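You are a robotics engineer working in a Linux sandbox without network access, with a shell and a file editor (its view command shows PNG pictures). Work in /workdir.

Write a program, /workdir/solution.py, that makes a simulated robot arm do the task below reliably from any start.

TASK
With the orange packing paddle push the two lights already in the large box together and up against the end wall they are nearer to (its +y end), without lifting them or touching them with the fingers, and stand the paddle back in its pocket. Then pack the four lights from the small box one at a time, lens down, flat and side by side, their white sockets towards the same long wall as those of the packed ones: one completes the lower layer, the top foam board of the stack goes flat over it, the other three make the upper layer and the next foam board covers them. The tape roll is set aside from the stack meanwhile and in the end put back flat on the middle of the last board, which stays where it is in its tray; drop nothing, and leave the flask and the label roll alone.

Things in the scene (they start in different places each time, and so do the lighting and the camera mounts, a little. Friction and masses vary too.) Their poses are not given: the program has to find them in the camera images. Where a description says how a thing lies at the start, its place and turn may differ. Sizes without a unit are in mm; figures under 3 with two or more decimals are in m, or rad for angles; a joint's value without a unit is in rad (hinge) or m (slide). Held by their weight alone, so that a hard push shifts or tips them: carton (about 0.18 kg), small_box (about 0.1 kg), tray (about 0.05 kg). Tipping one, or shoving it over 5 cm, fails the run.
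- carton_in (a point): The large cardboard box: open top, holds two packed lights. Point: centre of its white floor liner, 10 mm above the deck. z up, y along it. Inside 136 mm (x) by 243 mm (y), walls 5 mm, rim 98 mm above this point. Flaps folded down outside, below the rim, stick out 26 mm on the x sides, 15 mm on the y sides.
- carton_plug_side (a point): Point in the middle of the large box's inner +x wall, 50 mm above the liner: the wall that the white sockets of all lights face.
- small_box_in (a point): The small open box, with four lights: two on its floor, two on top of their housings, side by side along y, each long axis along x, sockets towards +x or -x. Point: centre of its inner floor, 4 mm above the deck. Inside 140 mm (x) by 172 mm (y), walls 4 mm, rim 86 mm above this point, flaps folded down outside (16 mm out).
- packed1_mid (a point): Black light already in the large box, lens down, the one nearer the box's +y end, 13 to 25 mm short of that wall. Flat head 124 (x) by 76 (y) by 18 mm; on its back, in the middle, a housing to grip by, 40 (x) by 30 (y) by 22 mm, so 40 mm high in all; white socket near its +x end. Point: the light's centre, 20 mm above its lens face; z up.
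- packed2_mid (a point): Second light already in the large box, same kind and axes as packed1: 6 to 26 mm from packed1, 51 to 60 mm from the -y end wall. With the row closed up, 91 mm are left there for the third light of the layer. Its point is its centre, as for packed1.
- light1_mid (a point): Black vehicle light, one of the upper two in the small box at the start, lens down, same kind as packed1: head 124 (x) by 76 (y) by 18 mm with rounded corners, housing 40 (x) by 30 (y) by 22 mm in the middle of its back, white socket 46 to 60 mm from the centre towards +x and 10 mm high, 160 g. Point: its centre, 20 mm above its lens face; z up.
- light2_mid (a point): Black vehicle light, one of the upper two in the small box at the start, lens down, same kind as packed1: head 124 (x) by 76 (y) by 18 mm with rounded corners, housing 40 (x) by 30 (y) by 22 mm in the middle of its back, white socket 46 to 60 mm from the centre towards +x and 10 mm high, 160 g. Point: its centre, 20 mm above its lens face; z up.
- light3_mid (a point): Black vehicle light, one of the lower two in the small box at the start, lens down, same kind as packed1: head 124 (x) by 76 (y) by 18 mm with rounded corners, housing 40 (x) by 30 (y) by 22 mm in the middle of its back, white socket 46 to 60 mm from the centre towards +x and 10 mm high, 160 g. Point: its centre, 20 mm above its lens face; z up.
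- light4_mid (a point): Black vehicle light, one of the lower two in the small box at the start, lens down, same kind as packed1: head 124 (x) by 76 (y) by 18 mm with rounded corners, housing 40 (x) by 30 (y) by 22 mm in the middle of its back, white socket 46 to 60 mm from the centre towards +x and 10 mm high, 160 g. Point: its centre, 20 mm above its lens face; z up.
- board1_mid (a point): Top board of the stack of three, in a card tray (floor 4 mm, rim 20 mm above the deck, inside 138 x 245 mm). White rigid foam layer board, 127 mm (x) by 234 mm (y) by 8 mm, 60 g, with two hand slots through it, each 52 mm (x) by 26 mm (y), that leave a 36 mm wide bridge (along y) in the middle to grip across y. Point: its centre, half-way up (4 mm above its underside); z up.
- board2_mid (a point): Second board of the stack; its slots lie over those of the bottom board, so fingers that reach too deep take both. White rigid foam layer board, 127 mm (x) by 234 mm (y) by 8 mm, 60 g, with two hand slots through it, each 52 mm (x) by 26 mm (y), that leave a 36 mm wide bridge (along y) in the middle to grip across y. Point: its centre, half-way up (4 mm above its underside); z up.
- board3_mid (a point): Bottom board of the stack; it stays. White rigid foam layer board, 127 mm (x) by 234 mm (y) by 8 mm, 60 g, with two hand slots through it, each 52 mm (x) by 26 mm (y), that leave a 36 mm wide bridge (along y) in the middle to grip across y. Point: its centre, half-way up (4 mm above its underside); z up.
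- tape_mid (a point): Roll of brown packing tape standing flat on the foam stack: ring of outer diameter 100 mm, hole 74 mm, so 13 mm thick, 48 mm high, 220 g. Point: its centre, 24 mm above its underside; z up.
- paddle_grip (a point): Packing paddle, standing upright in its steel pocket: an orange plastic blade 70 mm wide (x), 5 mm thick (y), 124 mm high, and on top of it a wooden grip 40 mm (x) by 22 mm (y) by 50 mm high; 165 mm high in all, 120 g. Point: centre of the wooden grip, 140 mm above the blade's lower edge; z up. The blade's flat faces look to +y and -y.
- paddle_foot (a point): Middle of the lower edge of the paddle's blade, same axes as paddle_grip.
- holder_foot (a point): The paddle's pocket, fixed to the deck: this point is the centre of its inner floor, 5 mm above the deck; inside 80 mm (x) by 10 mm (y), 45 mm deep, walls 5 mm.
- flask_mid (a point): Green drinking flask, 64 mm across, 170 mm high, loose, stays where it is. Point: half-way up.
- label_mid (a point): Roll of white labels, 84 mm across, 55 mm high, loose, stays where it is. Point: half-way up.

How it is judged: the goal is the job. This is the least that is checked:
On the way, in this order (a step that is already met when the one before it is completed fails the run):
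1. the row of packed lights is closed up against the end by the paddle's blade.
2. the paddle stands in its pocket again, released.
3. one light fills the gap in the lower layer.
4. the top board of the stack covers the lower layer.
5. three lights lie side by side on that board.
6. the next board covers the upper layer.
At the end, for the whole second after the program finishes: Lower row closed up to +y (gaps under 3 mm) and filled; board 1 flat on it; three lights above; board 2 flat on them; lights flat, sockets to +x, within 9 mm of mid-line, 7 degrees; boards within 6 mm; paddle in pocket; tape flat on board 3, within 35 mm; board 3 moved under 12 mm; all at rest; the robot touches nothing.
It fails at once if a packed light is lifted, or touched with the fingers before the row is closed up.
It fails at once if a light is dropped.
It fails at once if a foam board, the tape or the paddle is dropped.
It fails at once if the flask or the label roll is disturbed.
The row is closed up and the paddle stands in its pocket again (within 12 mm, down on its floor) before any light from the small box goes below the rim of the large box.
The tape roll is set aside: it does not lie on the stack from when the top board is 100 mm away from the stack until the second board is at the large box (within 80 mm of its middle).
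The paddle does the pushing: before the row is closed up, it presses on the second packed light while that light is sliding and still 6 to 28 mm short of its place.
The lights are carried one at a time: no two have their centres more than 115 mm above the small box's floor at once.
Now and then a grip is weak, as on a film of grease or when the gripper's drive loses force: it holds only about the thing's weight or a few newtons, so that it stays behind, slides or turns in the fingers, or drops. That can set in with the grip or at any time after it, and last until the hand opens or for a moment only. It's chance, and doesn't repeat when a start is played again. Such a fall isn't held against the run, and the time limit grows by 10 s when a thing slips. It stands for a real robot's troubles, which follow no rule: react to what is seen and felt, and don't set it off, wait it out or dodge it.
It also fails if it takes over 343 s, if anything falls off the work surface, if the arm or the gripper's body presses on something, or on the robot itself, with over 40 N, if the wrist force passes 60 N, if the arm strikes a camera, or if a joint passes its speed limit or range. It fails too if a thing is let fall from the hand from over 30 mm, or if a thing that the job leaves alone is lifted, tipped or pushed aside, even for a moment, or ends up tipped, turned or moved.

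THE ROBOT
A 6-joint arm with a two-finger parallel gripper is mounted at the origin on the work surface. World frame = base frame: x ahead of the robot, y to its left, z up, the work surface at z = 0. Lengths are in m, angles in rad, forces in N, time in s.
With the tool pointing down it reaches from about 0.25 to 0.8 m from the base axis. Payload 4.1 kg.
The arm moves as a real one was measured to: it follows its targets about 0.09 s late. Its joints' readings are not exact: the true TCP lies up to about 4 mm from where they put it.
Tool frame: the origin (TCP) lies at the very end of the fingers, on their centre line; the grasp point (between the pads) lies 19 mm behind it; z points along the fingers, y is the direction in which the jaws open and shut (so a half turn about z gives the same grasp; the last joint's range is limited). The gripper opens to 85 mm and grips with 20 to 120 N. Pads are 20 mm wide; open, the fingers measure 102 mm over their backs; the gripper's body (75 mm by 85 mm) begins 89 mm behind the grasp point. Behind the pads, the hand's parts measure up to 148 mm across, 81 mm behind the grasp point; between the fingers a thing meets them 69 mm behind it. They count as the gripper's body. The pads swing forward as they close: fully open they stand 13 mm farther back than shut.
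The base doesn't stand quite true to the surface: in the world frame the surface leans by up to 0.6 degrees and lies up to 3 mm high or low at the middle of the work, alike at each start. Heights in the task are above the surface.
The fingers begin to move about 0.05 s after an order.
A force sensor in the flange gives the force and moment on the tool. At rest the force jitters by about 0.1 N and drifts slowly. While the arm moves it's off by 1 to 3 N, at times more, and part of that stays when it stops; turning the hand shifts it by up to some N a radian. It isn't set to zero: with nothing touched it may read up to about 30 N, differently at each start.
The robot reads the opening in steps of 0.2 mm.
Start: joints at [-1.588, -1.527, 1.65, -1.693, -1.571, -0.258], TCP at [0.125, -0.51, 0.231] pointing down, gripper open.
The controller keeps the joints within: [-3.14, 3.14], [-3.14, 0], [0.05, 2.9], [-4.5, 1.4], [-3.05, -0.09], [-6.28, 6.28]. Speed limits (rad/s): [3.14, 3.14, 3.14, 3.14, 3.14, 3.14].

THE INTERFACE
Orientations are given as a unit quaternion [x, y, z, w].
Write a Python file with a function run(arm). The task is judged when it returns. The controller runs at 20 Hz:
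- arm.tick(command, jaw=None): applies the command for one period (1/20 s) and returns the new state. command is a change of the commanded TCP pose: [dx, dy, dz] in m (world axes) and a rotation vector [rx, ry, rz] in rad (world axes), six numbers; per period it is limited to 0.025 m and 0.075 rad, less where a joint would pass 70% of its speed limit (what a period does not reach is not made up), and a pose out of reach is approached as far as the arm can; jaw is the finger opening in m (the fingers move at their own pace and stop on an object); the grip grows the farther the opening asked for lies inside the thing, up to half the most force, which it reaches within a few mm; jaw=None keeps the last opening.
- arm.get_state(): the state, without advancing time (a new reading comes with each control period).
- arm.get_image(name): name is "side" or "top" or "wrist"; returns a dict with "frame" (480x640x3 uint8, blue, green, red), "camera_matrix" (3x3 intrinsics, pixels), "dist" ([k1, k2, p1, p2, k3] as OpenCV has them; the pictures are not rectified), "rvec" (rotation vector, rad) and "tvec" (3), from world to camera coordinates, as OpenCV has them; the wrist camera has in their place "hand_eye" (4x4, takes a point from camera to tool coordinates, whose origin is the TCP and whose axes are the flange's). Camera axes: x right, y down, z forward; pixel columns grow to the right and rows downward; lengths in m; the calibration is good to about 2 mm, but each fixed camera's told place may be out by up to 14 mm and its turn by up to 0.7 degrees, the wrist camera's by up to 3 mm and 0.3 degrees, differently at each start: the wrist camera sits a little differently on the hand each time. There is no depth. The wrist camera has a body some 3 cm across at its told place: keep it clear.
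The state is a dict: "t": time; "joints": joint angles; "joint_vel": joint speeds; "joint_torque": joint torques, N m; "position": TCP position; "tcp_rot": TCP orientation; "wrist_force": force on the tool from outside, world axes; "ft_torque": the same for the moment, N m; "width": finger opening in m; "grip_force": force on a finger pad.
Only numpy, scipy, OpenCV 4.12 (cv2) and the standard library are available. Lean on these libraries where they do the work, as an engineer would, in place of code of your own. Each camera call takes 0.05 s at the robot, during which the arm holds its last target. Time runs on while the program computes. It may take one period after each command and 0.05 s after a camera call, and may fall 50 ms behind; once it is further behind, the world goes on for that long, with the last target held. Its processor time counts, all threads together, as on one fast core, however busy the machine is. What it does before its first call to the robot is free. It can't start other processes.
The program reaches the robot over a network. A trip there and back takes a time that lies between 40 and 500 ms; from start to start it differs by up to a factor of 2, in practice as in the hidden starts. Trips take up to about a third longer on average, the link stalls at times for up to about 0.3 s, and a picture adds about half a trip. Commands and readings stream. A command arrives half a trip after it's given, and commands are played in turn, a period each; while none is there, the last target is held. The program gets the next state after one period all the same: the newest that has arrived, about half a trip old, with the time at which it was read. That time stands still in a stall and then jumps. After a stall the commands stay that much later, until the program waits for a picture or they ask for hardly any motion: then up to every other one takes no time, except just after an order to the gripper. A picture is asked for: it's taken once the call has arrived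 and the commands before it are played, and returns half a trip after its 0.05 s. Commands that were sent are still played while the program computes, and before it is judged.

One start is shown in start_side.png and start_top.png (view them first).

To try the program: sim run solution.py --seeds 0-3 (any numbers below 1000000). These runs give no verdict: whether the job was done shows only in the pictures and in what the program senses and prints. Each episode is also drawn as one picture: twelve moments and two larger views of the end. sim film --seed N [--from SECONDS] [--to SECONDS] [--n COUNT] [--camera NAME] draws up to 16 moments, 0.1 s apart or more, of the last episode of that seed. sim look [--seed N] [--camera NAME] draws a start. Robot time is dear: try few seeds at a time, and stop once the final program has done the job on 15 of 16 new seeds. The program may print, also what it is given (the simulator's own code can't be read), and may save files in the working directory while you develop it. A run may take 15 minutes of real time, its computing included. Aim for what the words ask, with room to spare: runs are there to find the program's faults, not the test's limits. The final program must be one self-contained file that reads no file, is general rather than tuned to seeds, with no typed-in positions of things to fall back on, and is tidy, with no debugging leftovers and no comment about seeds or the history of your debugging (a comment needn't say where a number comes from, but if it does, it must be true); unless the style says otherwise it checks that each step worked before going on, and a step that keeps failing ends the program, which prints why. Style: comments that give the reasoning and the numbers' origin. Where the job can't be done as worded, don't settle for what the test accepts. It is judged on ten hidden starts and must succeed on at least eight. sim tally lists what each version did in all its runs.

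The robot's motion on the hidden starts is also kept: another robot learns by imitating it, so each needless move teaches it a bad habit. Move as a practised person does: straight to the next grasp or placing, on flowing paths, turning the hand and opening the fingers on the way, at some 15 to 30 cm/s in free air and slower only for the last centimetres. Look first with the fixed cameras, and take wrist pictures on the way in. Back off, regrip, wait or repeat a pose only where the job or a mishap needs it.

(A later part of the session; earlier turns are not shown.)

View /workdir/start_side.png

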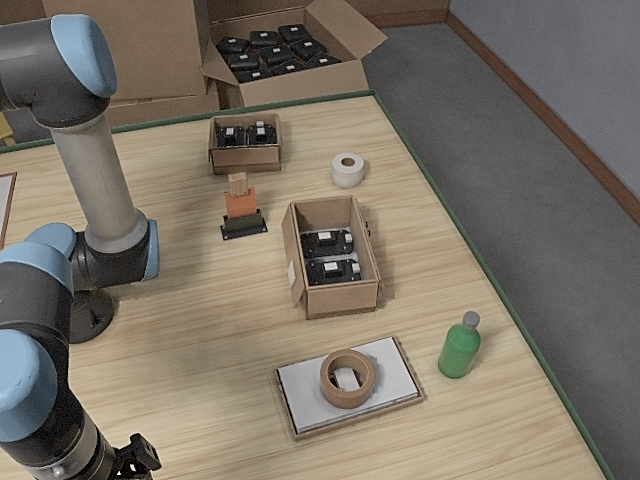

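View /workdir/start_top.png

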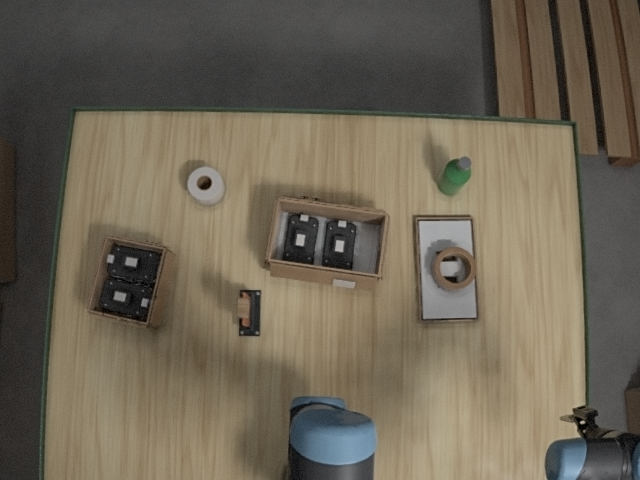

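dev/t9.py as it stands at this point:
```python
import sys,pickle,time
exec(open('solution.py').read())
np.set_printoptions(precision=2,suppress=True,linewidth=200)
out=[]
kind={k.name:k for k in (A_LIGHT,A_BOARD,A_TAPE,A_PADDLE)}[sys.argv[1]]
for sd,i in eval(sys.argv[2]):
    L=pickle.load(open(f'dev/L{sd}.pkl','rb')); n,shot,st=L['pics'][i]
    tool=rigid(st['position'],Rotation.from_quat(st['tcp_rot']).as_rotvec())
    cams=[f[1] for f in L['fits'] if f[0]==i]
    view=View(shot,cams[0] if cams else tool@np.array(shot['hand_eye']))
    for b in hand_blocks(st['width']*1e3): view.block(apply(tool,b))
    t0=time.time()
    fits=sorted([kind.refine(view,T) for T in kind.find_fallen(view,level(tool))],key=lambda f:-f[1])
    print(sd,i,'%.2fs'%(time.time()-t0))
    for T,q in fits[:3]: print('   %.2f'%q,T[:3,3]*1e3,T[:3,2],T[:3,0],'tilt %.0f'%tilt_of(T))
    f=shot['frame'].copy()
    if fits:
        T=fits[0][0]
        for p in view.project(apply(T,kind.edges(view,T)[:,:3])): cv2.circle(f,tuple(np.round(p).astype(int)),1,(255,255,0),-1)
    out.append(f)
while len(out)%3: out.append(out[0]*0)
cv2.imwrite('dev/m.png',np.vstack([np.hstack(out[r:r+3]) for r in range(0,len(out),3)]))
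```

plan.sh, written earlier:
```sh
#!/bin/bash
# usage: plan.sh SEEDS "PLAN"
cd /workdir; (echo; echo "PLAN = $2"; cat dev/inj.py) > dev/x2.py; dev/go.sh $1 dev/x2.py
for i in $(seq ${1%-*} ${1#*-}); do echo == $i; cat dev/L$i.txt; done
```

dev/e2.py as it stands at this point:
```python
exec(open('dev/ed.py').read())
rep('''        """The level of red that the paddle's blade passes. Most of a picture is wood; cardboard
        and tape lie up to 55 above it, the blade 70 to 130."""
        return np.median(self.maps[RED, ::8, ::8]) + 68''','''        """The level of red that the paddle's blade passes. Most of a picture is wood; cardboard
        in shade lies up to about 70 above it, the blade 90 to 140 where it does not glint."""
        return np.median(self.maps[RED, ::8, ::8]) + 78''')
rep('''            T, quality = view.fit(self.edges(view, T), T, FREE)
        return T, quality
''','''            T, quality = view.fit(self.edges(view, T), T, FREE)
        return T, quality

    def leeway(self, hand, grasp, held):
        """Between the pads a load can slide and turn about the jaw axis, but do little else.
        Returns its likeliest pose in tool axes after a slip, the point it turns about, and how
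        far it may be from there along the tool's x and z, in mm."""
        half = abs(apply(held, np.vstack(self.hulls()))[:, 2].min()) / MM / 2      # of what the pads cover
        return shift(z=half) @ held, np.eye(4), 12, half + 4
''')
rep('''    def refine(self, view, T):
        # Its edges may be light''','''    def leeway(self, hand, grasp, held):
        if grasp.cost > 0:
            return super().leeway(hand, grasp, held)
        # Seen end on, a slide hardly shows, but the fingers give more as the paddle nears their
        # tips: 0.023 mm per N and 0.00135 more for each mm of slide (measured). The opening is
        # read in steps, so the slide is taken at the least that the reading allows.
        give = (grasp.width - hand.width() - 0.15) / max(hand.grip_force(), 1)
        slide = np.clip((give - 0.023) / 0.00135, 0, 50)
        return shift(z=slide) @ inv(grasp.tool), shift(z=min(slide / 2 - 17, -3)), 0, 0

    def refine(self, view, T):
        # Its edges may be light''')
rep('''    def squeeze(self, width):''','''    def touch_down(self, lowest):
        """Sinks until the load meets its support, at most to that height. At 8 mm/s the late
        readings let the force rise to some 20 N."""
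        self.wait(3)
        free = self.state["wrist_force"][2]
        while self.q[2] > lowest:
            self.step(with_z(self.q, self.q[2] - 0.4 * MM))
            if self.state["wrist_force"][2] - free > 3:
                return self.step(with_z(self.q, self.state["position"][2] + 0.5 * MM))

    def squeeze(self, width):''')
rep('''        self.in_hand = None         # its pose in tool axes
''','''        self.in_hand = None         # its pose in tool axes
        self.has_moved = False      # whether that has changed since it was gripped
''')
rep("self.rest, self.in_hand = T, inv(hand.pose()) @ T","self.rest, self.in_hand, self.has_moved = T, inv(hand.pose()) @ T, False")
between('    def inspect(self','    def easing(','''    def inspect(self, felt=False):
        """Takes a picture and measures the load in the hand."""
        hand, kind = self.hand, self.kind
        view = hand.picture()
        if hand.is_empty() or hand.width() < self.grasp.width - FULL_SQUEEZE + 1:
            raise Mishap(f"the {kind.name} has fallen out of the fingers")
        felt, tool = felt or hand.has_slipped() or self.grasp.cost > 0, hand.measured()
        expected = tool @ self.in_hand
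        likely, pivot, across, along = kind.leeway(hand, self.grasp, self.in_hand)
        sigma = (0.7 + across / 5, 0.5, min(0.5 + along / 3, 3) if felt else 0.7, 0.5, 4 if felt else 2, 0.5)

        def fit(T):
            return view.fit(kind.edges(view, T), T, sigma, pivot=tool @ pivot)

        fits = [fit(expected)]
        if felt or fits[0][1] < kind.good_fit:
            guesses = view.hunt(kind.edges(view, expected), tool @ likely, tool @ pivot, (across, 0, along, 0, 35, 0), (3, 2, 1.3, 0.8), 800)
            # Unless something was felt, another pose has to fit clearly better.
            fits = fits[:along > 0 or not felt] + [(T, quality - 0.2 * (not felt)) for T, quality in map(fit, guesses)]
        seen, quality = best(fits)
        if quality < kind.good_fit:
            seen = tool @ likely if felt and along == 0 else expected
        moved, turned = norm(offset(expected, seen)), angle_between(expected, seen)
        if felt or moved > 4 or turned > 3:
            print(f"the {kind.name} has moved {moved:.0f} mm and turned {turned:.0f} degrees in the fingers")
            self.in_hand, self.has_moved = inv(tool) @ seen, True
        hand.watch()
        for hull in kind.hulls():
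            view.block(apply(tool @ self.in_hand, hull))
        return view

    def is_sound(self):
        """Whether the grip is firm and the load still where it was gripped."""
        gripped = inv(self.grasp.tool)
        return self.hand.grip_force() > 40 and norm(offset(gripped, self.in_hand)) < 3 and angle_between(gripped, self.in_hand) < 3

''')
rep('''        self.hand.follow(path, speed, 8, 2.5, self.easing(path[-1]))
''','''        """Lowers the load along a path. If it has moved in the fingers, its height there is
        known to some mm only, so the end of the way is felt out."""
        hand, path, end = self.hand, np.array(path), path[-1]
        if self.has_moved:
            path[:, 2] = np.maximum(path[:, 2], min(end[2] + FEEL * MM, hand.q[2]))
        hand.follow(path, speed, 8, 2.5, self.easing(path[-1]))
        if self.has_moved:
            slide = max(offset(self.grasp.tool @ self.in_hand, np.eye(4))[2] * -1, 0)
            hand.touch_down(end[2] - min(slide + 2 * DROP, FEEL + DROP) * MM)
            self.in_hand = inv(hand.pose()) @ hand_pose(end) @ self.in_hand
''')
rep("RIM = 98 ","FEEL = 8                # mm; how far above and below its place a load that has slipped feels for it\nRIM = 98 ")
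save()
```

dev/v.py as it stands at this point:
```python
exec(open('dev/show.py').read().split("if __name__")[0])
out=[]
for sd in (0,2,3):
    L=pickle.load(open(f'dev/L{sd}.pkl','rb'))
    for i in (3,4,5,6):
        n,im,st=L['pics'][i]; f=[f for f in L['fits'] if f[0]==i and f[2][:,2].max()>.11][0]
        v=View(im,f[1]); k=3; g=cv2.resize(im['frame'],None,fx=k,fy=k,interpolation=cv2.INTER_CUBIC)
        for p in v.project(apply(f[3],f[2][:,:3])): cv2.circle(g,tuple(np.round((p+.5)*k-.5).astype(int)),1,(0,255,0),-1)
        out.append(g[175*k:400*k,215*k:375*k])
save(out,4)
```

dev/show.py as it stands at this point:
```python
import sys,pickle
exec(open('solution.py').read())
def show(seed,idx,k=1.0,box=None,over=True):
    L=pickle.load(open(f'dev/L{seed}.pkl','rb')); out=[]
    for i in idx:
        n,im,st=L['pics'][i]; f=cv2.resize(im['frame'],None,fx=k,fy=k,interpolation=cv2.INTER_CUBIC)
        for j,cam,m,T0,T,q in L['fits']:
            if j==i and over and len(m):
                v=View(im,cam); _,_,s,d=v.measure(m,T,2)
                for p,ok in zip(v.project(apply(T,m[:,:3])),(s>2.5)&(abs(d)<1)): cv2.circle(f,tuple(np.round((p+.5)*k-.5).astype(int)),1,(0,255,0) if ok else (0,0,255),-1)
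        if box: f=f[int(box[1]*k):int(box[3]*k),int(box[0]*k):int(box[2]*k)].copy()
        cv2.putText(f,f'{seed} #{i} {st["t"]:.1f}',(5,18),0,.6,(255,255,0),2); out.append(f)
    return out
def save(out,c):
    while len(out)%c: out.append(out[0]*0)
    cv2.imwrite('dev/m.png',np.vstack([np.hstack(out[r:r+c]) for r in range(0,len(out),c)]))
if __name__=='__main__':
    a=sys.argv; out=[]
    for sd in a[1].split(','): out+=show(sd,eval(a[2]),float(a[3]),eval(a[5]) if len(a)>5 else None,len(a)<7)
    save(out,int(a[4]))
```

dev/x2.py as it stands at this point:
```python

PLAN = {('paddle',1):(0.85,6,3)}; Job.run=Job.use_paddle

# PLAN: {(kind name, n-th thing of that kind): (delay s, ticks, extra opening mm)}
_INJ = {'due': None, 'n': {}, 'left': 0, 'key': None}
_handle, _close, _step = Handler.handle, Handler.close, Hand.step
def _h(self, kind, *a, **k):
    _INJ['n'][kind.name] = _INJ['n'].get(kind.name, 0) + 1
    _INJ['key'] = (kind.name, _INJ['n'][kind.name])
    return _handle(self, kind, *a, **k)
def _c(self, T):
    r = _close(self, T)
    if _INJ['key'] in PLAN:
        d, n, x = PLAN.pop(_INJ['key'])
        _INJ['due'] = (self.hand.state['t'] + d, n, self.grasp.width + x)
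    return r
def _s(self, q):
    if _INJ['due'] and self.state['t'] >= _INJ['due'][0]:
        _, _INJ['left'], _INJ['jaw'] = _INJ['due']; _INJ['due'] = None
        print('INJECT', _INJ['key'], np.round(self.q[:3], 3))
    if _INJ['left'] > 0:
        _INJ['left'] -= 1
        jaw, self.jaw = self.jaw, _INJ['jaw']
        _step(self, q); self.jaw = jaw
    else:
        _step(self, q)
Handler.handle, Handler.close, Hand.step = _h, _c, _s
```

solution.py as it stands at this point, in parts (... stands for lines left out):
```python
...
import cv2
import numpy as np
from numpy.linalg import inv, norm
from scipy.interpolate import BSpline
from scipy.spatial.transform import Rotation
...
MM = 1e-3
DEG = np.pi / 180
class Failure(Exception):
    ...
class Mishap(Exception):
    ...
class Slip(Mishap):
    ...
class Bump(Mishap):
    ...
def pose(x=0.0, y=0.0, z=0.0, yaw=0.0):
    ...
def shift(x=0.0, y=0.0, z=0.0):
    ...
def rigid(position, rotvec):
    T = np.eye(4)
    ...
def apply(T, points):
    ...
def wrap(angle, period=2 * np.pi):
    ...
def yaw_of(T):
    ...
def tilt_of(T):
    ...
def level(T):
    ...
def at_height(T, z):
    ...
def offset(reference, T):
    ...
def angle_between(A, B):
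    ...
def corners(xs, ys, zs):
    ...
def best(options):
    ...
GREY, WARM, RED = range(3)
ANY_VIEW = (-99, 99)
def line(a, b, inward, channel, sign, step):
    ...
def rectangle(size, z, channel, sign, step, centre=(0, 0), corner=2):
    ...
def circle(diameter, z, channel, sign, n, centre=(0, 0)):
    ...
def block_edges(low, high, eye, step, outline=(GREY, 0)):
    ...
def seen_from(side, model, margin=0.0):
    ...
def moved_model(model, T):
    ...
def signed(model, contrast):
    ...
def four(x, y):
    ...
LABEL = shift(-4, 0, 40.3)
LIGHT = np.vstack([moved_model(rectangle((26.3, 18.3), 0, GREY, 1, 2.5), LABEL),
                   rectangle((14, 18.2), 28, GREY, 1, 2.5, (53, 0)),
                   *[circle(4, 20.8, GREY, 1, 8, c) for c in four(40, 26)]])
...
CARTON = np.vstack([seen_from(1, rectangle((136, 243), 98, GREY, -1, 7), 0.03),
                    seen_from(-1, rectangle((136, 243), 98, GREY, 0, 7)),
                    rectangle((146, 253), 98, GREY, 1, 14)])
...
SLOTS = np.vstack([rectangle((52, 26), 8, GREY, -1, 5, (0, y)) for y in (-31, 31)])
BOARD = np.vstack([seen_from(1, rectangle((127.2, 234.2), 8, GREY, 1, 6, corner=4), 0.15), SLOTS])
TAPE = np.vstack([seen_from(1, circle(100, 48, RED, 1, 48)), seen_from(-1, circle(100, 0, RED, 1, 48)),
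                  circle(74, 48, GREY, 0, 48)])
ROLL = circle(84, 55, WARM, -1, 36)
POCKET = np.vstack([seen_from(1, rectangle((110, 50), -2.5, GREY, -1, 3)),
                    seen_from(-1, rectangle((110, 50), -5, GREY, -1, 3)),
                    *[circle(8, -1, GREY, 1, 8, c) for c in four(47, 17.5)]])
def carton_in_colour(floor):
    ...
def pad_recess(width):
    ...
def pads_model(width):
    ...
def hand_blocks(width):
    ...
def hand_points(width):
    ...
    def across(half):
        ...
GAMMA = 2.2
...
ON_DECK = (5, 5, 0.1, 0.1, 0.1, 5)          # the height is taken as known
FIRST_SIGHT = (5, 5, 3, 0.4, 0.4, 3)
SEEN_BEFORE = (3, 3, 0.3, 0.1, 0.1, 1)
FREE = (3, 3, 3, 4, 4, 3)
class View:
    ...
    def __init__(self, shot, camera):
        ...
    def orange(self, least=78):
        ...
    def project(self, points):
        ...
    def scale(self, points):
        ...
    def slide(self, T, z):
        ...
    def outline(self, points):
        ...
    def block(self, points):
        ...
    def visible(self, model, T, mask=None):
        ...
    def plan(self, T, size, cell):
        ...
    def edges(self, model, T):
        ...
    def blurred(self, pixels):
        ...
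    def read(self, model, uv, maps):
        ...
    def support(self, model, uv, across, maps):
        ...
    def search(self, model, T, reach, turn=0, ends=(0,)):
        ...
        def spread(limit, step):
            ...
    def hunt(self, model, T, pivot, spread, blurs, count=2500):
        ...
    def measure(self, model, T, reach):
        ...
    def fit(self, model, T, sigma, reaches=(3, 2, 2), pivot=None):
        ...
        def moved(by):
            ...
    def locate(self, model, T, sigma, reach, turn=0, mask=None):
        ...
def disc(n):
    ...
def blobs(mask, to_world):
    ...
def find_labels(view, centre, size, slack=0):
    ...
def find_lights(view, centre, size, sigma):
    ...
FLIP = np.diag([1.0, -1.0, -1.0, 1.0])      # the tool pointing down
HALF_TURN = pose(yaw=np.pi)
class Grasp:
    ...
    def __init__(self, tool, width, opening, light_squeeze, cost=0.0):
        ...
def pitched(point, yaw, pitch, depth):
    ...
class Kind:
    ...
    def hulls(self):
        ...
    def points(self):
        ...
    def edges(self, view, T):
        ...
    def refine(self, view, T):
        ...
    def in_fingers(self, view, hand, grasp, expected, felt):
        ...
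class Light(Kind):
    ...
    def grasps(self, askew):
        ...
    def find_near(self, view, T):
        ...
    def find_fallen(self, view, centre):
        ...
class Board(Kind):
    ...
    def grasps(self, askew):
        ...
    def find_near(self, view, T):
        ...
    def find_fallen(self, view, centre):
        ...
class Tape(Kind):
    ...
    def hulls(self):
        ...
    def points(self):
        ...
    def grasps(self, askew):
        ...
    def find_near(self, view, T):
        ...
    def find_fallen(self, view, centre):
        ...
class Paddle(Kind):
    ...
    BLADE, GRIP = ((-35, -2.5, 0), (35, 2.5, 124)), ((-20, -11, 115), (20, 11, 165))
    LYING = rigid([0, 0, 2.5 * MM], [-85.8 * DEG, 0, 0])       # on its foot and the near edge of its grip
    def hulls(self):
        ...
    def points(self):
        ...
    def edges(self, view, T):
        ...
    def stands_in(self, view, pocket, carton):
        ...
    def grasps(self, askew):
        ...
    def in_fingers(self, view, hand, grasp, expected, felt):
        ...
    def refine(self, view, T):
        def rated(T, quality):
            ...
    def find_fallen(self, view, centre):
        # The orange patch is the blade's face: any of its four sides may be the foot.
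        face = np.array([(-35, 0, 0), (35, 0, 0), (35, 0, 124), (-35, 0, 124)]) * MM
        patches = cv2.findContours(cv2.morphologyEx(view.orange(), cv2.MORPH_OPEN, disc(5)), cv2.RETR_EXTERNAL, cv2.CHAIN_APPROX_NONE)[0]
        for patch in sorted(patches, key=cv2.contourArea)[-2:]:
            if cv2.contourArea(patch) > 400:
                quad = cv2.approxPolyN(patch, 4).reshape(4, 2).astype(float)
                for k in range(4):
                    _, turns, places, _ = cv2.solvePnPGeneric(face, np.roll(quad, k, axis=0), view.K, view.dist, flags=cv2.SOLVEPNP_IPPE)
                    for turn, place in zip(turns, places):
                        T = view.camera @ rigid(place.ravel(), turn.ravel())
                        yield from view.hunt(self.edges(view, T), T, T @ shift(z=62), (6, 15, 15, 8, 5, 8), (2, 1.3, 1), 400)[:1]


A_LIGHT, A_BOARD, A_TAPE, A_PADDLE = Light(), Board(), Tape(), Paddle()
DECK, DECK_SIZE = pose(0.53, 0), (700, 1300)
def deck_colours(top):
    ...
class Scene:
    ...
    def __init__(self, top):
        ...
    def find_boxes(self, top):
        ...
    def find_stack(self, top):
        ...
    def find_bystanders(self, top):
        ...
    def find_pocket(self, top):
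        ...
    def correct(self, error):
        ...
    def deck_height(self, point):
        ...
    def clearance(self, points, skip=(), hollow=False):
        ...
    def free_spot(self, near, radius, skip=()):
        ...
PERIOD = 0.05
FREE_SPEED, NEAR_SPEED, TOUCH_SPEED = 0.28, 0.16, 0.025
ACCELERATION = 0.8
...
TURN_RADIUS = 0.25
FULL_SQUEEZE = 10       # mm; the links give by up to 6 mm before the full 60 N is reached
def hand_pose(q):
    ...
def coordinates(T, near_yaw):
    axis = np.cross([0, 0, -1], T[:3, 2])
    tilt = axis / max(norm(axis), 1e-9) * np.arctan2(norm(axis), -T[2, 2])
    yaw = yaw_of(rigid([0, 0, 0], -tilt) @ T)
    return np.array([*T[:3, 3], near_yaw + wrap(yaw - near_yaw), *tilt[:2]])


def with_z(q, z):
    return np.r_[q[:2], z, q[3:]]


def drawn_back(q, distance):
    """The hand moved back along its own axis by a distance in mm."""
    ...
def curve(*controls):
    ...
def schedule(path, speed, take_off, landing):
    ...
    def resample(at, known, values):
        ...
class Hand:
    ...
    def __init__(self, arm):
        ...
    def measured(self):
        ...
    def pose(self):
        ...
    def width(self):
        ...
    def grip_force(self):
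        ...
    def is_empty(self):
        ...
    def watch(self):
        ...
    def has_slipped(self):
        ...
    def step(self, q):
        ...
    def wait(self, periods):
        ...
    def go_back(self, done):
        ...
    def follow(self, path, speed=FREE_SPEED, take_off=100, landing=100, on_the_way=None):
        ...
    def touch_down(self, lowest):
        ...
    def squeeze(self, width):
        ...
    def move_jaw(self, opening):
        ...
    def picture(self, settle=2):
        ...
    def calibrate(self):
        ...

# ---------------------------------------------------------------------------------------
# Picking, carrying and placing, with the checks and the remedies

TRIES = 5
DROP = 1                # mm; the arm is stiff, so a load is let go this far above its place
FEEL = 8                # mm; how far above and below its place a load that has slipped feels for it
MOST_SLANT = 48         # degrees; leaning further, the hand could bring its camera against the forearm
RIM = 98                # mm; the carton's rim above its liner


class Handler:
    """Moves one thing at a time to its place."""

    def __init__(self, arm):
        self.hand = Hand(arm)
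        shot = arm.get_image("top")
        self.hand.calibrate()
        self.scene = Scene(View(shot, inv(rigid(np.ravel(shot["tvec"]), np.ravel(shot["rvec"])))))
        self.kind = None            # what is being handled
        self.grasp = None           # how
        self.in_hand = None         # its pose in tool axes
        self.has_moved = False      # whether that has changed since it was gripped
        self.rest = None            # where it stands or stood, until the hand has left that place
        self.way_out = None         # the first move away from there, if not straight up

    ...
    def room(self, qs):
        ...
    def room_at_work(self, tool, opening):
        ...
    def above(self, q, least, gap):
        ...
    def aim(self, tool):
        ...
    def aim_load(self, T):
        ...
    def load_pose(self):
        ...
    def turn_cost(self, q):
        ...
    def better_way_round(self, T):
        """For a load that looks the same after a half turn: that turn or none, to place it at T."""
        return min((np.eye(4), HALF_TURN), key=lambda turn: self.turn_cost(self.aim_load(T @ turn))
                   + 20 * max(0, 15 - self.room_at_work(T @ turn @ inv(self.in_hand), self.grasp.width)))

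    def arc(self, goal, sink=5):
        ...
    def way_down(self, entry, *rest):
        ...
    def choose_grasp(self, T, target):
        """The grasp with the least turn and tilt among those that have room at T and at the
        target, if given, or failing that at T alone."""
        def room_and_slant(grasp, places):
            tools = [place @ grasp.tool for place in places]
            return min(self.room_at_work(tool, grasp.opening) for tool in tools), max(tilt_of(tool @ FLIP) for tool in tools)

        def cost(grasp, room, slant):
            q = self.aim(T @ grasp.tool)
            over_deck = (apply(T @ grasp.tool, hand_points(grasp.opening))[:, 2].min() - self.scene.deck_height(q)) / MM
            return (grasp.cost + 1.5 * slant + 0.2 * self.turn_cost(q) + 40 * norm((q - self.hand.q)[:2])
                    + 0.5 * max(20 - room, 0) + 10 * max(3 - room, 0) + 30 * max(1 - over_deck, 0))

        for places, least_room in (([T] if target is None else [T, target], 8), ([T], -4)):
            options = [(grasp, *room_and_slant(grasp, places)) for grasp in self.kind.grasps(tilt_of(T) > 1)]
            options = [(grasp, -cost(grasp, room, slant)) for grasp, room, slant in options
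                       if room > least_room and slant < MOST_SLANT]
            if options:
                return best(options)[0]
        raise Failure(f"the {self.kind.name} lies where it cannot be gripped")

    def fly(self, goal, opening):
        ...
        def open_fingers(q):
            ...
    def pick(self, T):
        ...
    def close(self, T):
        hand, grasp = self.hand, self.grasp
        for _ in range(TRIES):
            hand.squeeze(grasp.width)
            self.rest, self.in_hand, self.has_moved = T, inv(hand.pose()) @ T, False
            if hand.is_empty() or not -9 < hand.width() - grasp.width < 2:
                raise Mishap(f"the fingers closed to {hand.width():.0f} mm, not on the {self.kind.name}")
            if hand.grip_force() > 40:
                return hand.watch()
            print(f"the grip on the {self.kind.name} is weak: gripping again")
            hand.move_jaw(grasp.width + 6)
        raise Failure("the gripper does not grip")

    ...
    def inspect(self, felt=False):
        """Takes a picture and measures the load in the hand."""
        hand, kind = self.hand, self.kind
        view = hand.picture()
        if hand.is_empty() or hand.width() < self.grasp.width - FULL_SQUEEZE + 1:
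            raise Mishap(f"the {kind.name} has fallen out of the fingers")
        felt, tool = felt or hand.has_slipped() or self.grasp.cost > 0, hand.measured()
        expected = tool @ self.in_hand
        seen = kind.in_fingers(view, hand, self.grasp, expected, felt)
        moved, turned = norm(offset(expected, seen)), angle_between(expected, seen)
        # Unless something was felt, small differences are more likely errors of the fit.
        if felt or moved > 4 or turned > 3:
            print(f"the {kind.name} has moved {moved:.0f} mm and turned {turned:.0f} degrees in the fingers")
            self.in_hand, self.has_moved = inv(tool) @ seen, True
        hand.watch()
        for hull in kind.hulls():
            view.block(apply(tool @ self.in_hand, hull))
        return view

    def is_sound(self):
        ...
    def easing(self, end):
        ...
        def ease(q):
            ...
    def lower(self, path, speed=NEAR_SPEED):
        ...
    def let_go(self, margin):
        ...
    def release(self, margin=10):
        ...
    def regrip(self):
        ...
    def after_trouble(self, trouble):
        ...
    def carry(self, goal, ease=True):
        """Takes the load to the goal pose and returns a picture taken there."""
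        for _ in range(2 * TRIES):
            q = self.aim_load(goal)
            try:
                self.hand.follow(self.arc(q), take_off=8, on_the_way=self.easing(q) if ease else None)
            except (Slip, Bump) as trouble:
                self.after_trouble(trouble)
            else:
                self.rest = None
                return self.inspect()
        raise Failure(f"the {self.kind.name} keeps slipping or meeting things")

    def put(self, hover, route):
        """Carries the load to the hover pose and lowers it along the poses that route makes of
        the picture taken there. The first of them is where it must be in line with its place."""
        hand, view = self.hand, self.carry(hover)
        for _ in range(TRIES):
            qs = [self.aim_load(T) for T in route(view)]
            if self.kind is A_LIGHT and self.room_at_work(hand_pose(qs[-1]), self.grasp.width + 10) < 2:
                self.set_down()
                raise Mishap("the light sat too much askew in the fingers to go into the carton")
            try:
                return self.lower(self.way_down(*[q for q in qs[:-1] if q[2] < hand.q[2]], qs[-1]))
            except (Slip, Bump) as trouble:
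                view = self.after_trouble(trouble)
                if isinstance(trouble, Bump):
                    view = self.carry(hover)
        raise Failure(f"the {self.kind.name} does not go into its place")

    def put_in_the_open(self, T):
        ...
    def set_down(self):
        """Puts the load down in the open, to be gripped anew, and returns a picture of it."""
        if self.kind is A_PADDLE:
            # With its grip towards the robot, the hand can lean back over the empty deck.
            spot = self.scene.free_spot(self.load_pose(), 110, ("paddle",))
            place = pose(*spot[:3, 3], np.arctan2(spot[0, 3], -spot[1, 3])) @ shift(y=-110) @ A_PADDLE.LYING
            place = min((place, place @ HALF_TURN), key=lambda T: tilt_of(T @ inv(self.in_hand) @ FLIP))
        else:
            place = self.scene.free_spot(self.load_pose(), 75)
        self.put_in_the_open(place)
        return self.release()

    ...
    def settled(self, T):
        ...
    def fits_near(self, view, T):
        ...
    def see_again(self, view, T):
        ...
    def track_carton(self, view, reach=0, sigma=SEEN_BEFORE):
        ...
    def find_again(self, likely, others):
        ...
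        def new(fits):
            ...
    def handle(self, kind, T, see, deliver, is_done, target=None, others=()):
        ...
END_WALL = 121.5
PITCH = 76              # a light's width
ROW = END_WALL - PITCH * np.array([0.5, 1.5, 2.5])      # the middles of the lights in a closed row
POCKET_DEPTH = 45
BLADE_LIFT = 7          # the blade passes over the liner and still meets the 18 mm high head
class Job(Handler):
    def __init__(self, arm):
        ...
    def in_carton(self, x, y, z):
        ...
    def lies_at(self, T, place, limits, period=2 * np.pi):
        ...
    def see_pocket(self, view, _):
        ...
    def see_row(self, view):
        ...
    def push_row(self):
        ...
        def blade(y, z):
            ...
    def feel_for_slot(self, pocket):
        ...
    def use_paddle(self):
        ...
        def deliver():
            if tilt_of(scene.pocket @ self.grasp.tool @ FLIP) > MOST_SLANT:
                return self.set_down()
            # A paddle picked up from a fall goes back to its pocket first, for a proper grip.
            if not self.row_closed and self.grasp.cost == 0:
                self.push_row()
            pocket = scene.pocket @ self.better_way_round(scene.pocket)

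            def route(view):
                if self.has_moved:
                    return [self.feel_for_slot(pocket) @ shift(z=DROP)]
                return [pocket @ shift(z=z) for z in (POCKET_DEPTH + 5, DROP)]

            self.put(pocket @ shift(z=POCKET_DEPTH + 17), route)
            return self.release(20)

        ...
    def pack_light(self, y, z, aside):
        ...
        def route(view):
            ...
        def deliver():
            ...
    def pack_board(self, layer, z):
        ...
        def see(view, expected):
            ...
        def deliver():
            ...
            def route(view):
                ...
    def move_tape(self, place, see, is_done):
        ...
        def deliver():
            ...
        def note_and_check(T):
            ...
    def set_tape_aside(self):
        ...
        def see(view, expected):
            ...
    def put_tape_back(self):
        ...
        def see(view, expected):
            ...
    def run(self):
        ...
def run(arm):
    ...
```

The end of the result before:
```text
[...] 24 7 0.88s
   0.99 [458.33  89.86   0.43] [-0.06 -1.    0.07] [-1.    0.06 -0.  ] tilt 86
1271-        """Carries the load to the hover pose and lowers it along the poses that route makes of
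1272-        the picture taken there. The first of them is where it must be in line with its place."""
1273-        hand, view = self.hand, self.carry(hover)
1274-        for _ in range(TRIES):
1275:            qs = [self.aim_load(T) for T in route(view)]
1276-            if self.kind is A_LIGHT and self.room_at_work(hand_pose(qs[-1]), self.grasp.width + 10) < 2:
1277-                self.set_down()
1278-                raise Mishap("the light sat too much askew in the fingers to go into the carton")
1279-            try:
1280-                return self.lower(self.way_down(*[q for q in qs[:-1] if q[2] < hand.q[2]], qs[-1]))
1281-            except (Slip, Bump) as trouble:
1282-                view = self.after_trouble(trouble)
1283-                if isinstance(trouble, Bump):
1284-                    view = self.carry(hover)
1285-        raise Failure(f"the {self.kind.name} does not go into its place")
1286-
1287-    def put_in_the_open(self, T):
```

```bash
cd /workdir && cat > dev/e8.py <<'E'
exec(open('dev/ed.py').read())
s=s.replace("self.has_moved","self.unsure")
rep("self.unsure = False      # whether that has changed since it was gripped","self.unsure = False         # whether that is known only roughly, after a slip or a fall")
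rep("self.rest, self.in_hand, self.unsure = T, inv(hand.pose()) @ T, False","self.rest, self.in_hand = T, inv(hand.pose()) @ T\n            self.unsure = tilt_of(T) > 1 or (self.kind is A_PADDLE and T is not self.scene.pocket)")
rep("felt, tool = felt or hand.has_slipped() or self.grasp.cost > 0, hand.measured()","felt, tool = felt or hand.has_slipped() or self.unsure, hand.measured()")
between('''            qs = [self.aim_load(T) for T in route(view)]''','''            except (Slip, Bump) as trouble:
                view = self.after_trouble(trouble)
                if isinstance''','''            try:
                qs = [self.aim_load(T) for T in route(view)]
                if self.kind is A_LIGHT and self.room_at_work(hand_pose(qs[-1]), self.grasp.width + 10) < 2:
                    self.set_down()
                    raise Mishap("the light sat too much askew in the fingers to go into the carton")
                return self.lower(self.way_down(*[q for q in qs[:-1] if q[2] < hand.q[2]], qs[-1]))
''')
rep("TRIES = 5","TRIES = 6")
save()
E
python3 dev/e8.py; dev/plan.sh 20 "{('paddle',1):(1.5,6,3)}; Job.run=Job.use_paddle"; dev/plan.sh 22 "{('paddle',1):(0.65,6,3)}; Job.run=Job.use_paddle";  dev/plan.sh 23 "{('paddle',1):(1.0,6,3)}; Job.run=Job.use_paddle"
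```

```text
seed 20: ran (12.8 s, 0.33 s of it while the program computed)
  peaks (forces smoothed over 0.04 s; joint_speed as a share of its limit): {'wrist_N': 2.76, 'joint_speed': 0.35}
seed 20 drawn, picture: /workdir/pics/film_53_20.png
1 run
== 20
   6.5 #2 INJECT ('paddle', 1) [ 0.607 -0.157  0.243]
   7.1 #3 the paddle has fallen out of the fingers
  11.4 #5 stopped: the paddle is lost, or lies in a way in which it cannot be gripped
seed 22: stopped at 19.30 s: the arm or the gripper's body pressed on something with over 40 N (19.3 s, 0.97 s of it while the program computed)
  peaks (forces smoothed over 0.04 s; joint_speed as a share of its limit): {'wrist_N': 51.15, 'joint_speed': 0.7}
seed 22 drawn, picture: /workdir/pics/film_54_22.png
1 run
== 22
   5.6 #2 INJECT ('paddle', 1) [ 0.402 -0.153  0.218]
   6.7 #3 the paddle has fallen out of the fingers
   9.5 #4 found the paddle at [ 0.417 -0.17   0.002], tilted 86 degrees
seed 23: ran (13.83 s, 1.22 s of it while the program computed)
  peaks (forces smoothed over 0.04 s; joint_speed as a share of its limit): {'wrist_N': 2.04, 'joint_speed': 0.35}
seed 23 drawn, picture: /workdir/pics/film_55_23.png
1 run
== 23
   6.2 #2 INJECT ('paddle', 1) [ 0.478 -0.025  0.243]
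   6.8 #3 the paddle has fallen out of the fingers
  12.5 #5 found the paddle at [ 0.361 -0.129  0.002], tilted 86 degrees
  12.5 #5 stopped: the paddle lies where it cannot be gripped
```

```bash
cd /workdir && python3 - <<'E'
import sys; sys.argv=['x']
exec(open('dev/show.py').read().split("if __name__")[0])
def show2(seed,idx):
    L=pickle.load(open(f'dev/L{seed}.pkl','rb')); out=[]
    for i in idx:
        if i>=len(L['pics']): continue
        n,im,st=L['pics'][i]; f=im['frame'].copy()
        cv2.putText(f,f'{seed} #{i} {st["t"]:.1f}',(5,18),0,.6,(255,255,0),2); out.append(cv2.resize(f,(480,360)))
    return out
save(show2(20,[3,4,5])+show2(22,[5,6])+show2(23,[4,5]),4)
E
sim film --seed 22 --from 12 --to 19.3 --n 12 --camera side;python3 - <<'E'
import pickle,numpy as np
np.set_printoptions(precision=2,suppress=True,linewidth=200)
L=pickle.load(open('/workdir/dev/L22.pkl','rb'))
for c,j,s in L['ticks'][-110::6]+L['ticks'][-4:]: print('%.1f'%s['t'],np.array(s['joints']),s['position']*1e3,s['wrist_force'],s['width'])
E
```

View /workdir/dev/m.png

View /workdir/pics/part_3_22.png

```text
picture: /workdir/pics/part_3_22.png
13.6 [-0.92 -1.32  2.05 -2.3  -1.57 -2.44] [ 406.75 -317.62    6.33] [ -4.24 -16.24 -29.46] 0.056826
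13.9 [-0.92 -1.32  2.05 -2.3  -1.57 -2.44] [ 406.81 -317.7     6.96] [ -5.78 -15.38 -25.63] 0.036267
14.2 [-0.92 -1.33  2.04 -2.29 -1.57 -2.44] [ 406.65 -317.5     9.08] [ -5.04 -16.04 -31.59] 0.036267
14.5 [-0.92 -1.39  2.   -2.19 -1.57 -2.44] [ 406.74 -317.61   46.22] [ -3.38 -14.84 -30.84] 0.036267
14.8 [-0.91 -1.46  1.98 -2.1  -1.57 -2.37] [ 403.81 -304.97   79.83] [ -5.27 -17.4  -31.03] 0.036267
15.1 [-0.84 -1.59  2.1  -2.08 -1.57 -2.02] [ 388.14 -236.15   89.83] [ -4.75 -16.18 -32.15] 0.036267
15.4 [-0.74 -1.73  2.22 -2.06 -1.57 -1.58] [ 369.62 -155.65   89.94] [ -3.67 -17.47 -30.73] 0.036267
15.7 [-0.59 -1.85  2.31 -2.02 -1.57 -1.1 ] [351.15 -75.24  89.91] [ -3.59 -19.71 -32.74] 0.036267
16.0 [-0.43 -1.92  2.37 -2.02 -1.57 -0.66] [335.6   -7.52  82.62] [ -4.94 -17.39 -31.41] 0.036267
16.3 [-0.35 -1.88  2.44 -2.12 -1.57 -0.44] [328.24  23.66  51.64] [ -5.75 -18.64 -31.37] 0.036267
16.6 [-0.34 -1.83  2.49 -2.23 -1.57 -0.42] [327.33  26.98  23.89] [ -5.31 -17.04 -30.64] 0.038577
16.9 [-0.34 -1.79  2.51 -2.29 -1.57 -0.42] [327.36  26.96  10.7 ] [ -5.12 -17.85 -31.15] 0.038577
17.2 [-0.34 -1.79  2.52 -2.3  -1.57 -0.42] [327.38  26.95   8.36] [ -5.81 -18.01 -30.48] 0.038577
17.5 [-0.34 -1.78  2.52 -2.3  -1.57 -0.42] [327.46  26.93   6.55] [ -5.86 -17.89 -30.36] 0.038577
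18.0 [-0.34 -1.78  2.52 -2.31 -1.57 -0.42] [327.5   26.92   5.7 ] [ -5.33 -17.92 -29.53] 0.049896
18.3 [-0.34 -1.84  2.48 -2.22 -1.57 -0.42] [327.28  26.95  27.7 ] [ -5.73 -16.46 -31.92] 0.049896
18.6 [-0.38 -2.    2.47 -2.11 -1.54 -0.46] [324.79  26.74  71.55] [ -4.52 -17.39 -28.08] 0.049896
18.9 [-0.59 -2.37  2.67 -2.14 -1.37 -0.64] [313.16  27.11  77.53] [ -4.6  -18.25 -30.45] 0.050589
19.2 [-1.04 -2.95  2.75 -1.62 -1.1  -1.05] [302.09  26.06  78.61] [ -5.28 -17.2  -29.2 ] 0.063987
19.1 [-0.91 -2.8   2.76 -1.81 -1.16 -0.92] [304.7   26.85  78.29] [ -4.77 -18.88 -29.06] 0.063987
19.1 [-0.95 -2.86  2.76 -1.74 -1.14 -0.97] [303.72  26.57  78.45] [ -4.93 -18.26 -28.37] 0.063987
19.2 [-1.04 -2.95  2.75 -1.62 -1.1  -1.05] [302.09  26.06  78.61] [ -5.28 -17.2  -29.2 ] 0.063987
19.2 [-1.1  -3.01  2.74 -1.52 -1.08 -1.12] [301.06  25.74  78.57] [ -4.89 -18.07 -29.47] 0.063987
```

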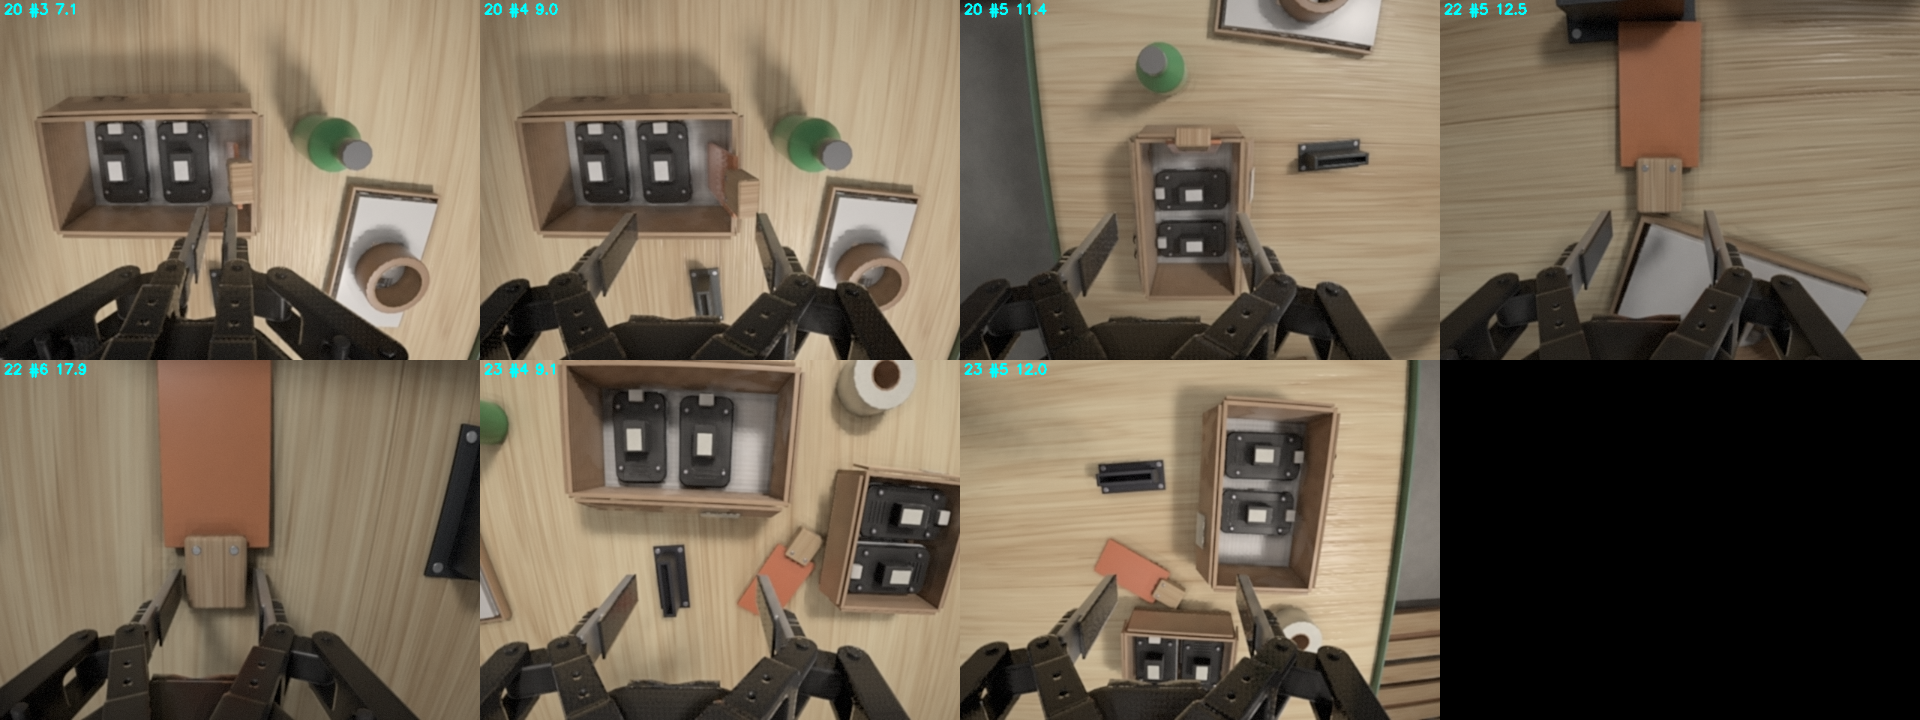

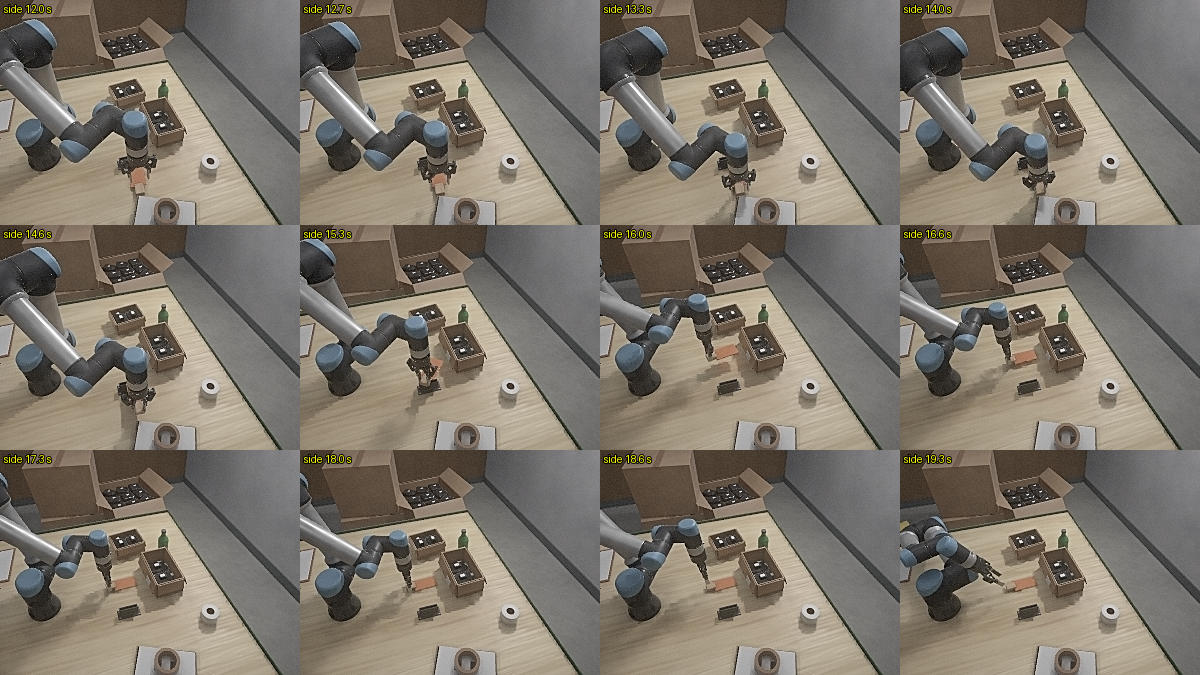

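```bash
cd /workdir && cat > dev/e9.py <<'E'
exec(open('dev/ed.py').read())
rep('''            # With its grip towards the robot, the hand can lean back over the empty deck.
            spot = self.scene.free_spot(self.load_pose(), 110, ("paddle",))
            place = pose(*spot[:3, 3], np.arctan2(spot[0, 3], -spot[1, 3])) @ shift(y=-110) @ A_PADDLE.LYING
            place = min((place, place @ HALF_TURN), key=lambda T: tilt_of(T @ inv(self.in_hand) @ FLIP))
''','''            # Laid across the line from the base, it lets the hand lean without leaving the arm's reach.
            spot = self.scene.free_spot(self.load_pose(), 110, ("paddle",))
            outward = np.arctan2(spot[1, 3], spot[0, 3])
            places = [pose(*spot[:3, 3], outward + yaw) @ shift(y=-110) @ A_PADDLE.LYING @ side
                      for yaw in (0, np.pi) for side in (np.eye(4), HALF_TURN)]
            place = min(places, key=lambda T: 5 * tilt_of(T @ inv(self.in_hand) @ FLIP) + self.turn_cost(self.aim_load(T)))
''')
between('''        def room_and_slant(grasp, places):''','''        def cost(grasp, room''','''        def room_and_slant(grasp, places):
            tools = [place @ grasp.tool for place in places]
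            room = min(self.room_at_work(tool, grasp.opening) if within_reach(tool) else -np.inf for tool in tools)
            return room, max(tilt_of(tool @ FLIP) for tool in tools)

''')
rep('''            options = [(grasp, -cost(grasp, room, slant)) for grasp, room, slant in options
                       if room > least_room and slant < MOST_SLANT]
''','''            options = [(grasp, -cost(grasp, room, slant)) for grasp, room, slant in options if room > least_room]
''')
rep("MOST_SLANT = 48         # degrees; leaning further, the hand could bring its camera against the forearm\n","")
rep('''def with_z(q, z):''','''def within_reach(tool):
    """The wrist, 0.31 m behind the TCP, has to stay where it is when the hand points down, and
    a hand that leans more than 48 degrees could bring its camera against the forearm."""
    return 0.27 < norm(apply(tool, [0, 0, -0.31])[:2]) < 0.81 and tilt_of(tool @ FLIP) < 48


def with_z(q, z):''')
rep("if tilt_of(scene.pocket @ self.grasp.tool @ FLIP) > MOST_SLANT:\n                return self.set_down()",
"if not any(within_reach(scene.pocket @ turn @ self.grasp.tool) for turn in (np.eye(4), HALF_TURN)):\n                return self.set_down()")
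rep('''        return min((np.eye(4), HALF_TURN), key=lambda turn: self.turn_cost(self.aim_load(T @ turn))
                   + 20 * max(0, 15 - self.room_at_work(T @ turn @ inv(self.in_hand), self.grasp.width)))
''','''        def cost(turn):
            tool = T @ turn @ inv(self.in_hand)
            room = self.room_at_work(tool, self.grasp.width)
            return not within_reach(tool), self.turn_cost(self.aim(tool)) + 20 * max(0, 15 - room)

        return min((np.eye(4), HALF_TURN), key=cost)
''')
rep('''        # The orange patch is the blade's face: any''','''        for lean in (-20, 20):          # leaning in the carton, below the hand
            T = at_height(centre, 10 * MM) @ rigid([0, 0, 0], [lean * DEG, 0, 0])
            yield from view.hunt(self.edges(view, T), T, T, (30, 70, 5, 15, 4, 10), (5, 3, 2, 1.3))[:3]
        # Otherwise the orange patch is the blade's face: any''')
save()
E
python3 dev/e9.py;  python3 dev/t9.py paddle "[(20,4),(20,5),(24,4)]"; dev/plan.sh 22 "{('paddle',1):(0.65,6,3)}; Job.run=Job.use_paddle";  dev/plan.sh 24 "{('paddle',1):(0.85,6,3)}; Job.run=Job.use_paddle"
```

```text
20 4 2.62s
   0.62 [ 635.11 -159.15    6.38] [ 0.   -0.26  0.97] [ 1.   -0.01 -0.  ] tilt 15
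   0.61 [ 635.41 -159.42    6.57] [ 0.   -0.26  0.97] [ 1.   -0.02 -0.01] tilt 15
   0.60 [ 633.59 -158.71    4.61] [ 0.01 -0.27  0.96] [ 1.    0.02 -0.  ] tilt 15
20 5 1.86s
   0.17 [ 588.79 -152.91   37.5 ] [0.52 0.11 0.85] [ 0.14 -0.99  0.04] tilt 32
   0.14 [ 590.64 -145.64   33.94] [0.51 0.06 0.86] [ 0.21 -0.98 -0.05] tilt 31
   0.13 [ 592.49 -145.     33.72] [0.49 0.05 0.87] [ 0.2  -0.98 -0.05] tilt 30
24 4 3.29s
   0.99 [459.81  86.98   3.1 ] [-0.05 -1.    0.08] [-1.    0.05 -0.  ] tilt 86
   0.99 [459.81  86.98   3.09] [-0.05 -1.    0.08] [-1.    0.05 -0.  ] tilt 86
   0.89 [451.92 -26.04   2.95] [0.09 0.99 0.07] [ 1.   -0.09  0.  ] tilt 86
seed 22: ran (50.59 s, 1.57 s of it while the program computed)
  peaks (forces smoothed over 0.04 s; joint_speed as a share of its limit): {'wrist_N': 8.57, 'joint_speed': 0.45}
seed 22 drawn, picture: /workdir/pics/film_56_22.png
1 run
== 22
   5.3 #2 INJECT ('paddle', 1) [ 0.402 -0.153  0.218]
   6.4 #3 the paddle has fallen out of the fingers
   9.6 #4 found the paddle at [ 0.422 -0.17   0.002], tilted 86 degrees
  25.1 #8 the paddle has moved 4 mm and turned 4 degrees in the fingers
  42.5 #11 gaps in the row: 22.7 and 11.3 mm
  44.8 #12 gaps in the row: 0.1 and -0.1 mm
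  49.3 #14 the paddle stands in its pocket
  49.3 #14 done
seed 24: ran (52.77 s, 2.89 s of it while the program computed)
  peaks (forces smoothed over 0.04 s; joint_speed as a share of its limit): {'wrist_N': 33.51, 'joint_speed': 0.49}
seed 24 drawn, picture: /workdir/pics/film_57_24.png
1 run
== 24
   6.8 #2 INJECT ('paddle', 1) [0.436 0.112 0.24 ]
   7.5 #3 the paddle has fallen out of the fingers
  11.6 #4 found the paddle at [0.453 0.088 0.003], tilted 86 degrees
  19.4 #6 the paddle has moved 4 mm and turned 4 degrees in the fingers
  22.6 #6 the paddle met something: lifting it to look again
  23.4 #7 the paddle has moved 6 mm and turned 3 degrees in the fingers
  24.1 #8 the paddle has moved 1 mm and turned 0 degrees in the fingers
  36.8 #11 gaps in the row: 17.3 and 16.9 mm
  37.9 #12 the paddle has moved 3 mm and turned 0 degrees in the fingers
  38.0 #12 gaps in the row: 17.3 and 16.9 mm
  38.0 #12 setting the paddle down to grip it afresh
  43.0 #13 the paddle has moved 1 mm and turned 1 degrees in the fingers
  43.1 #13 gaps in the row: 0.0 and 0.0 mm
  45.8 #14 the paddle has moved 4 mm and turned 2 degrees in the fingers
  51.4 #15 the paddle stands in its pocket
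  51.4 #15 done
```

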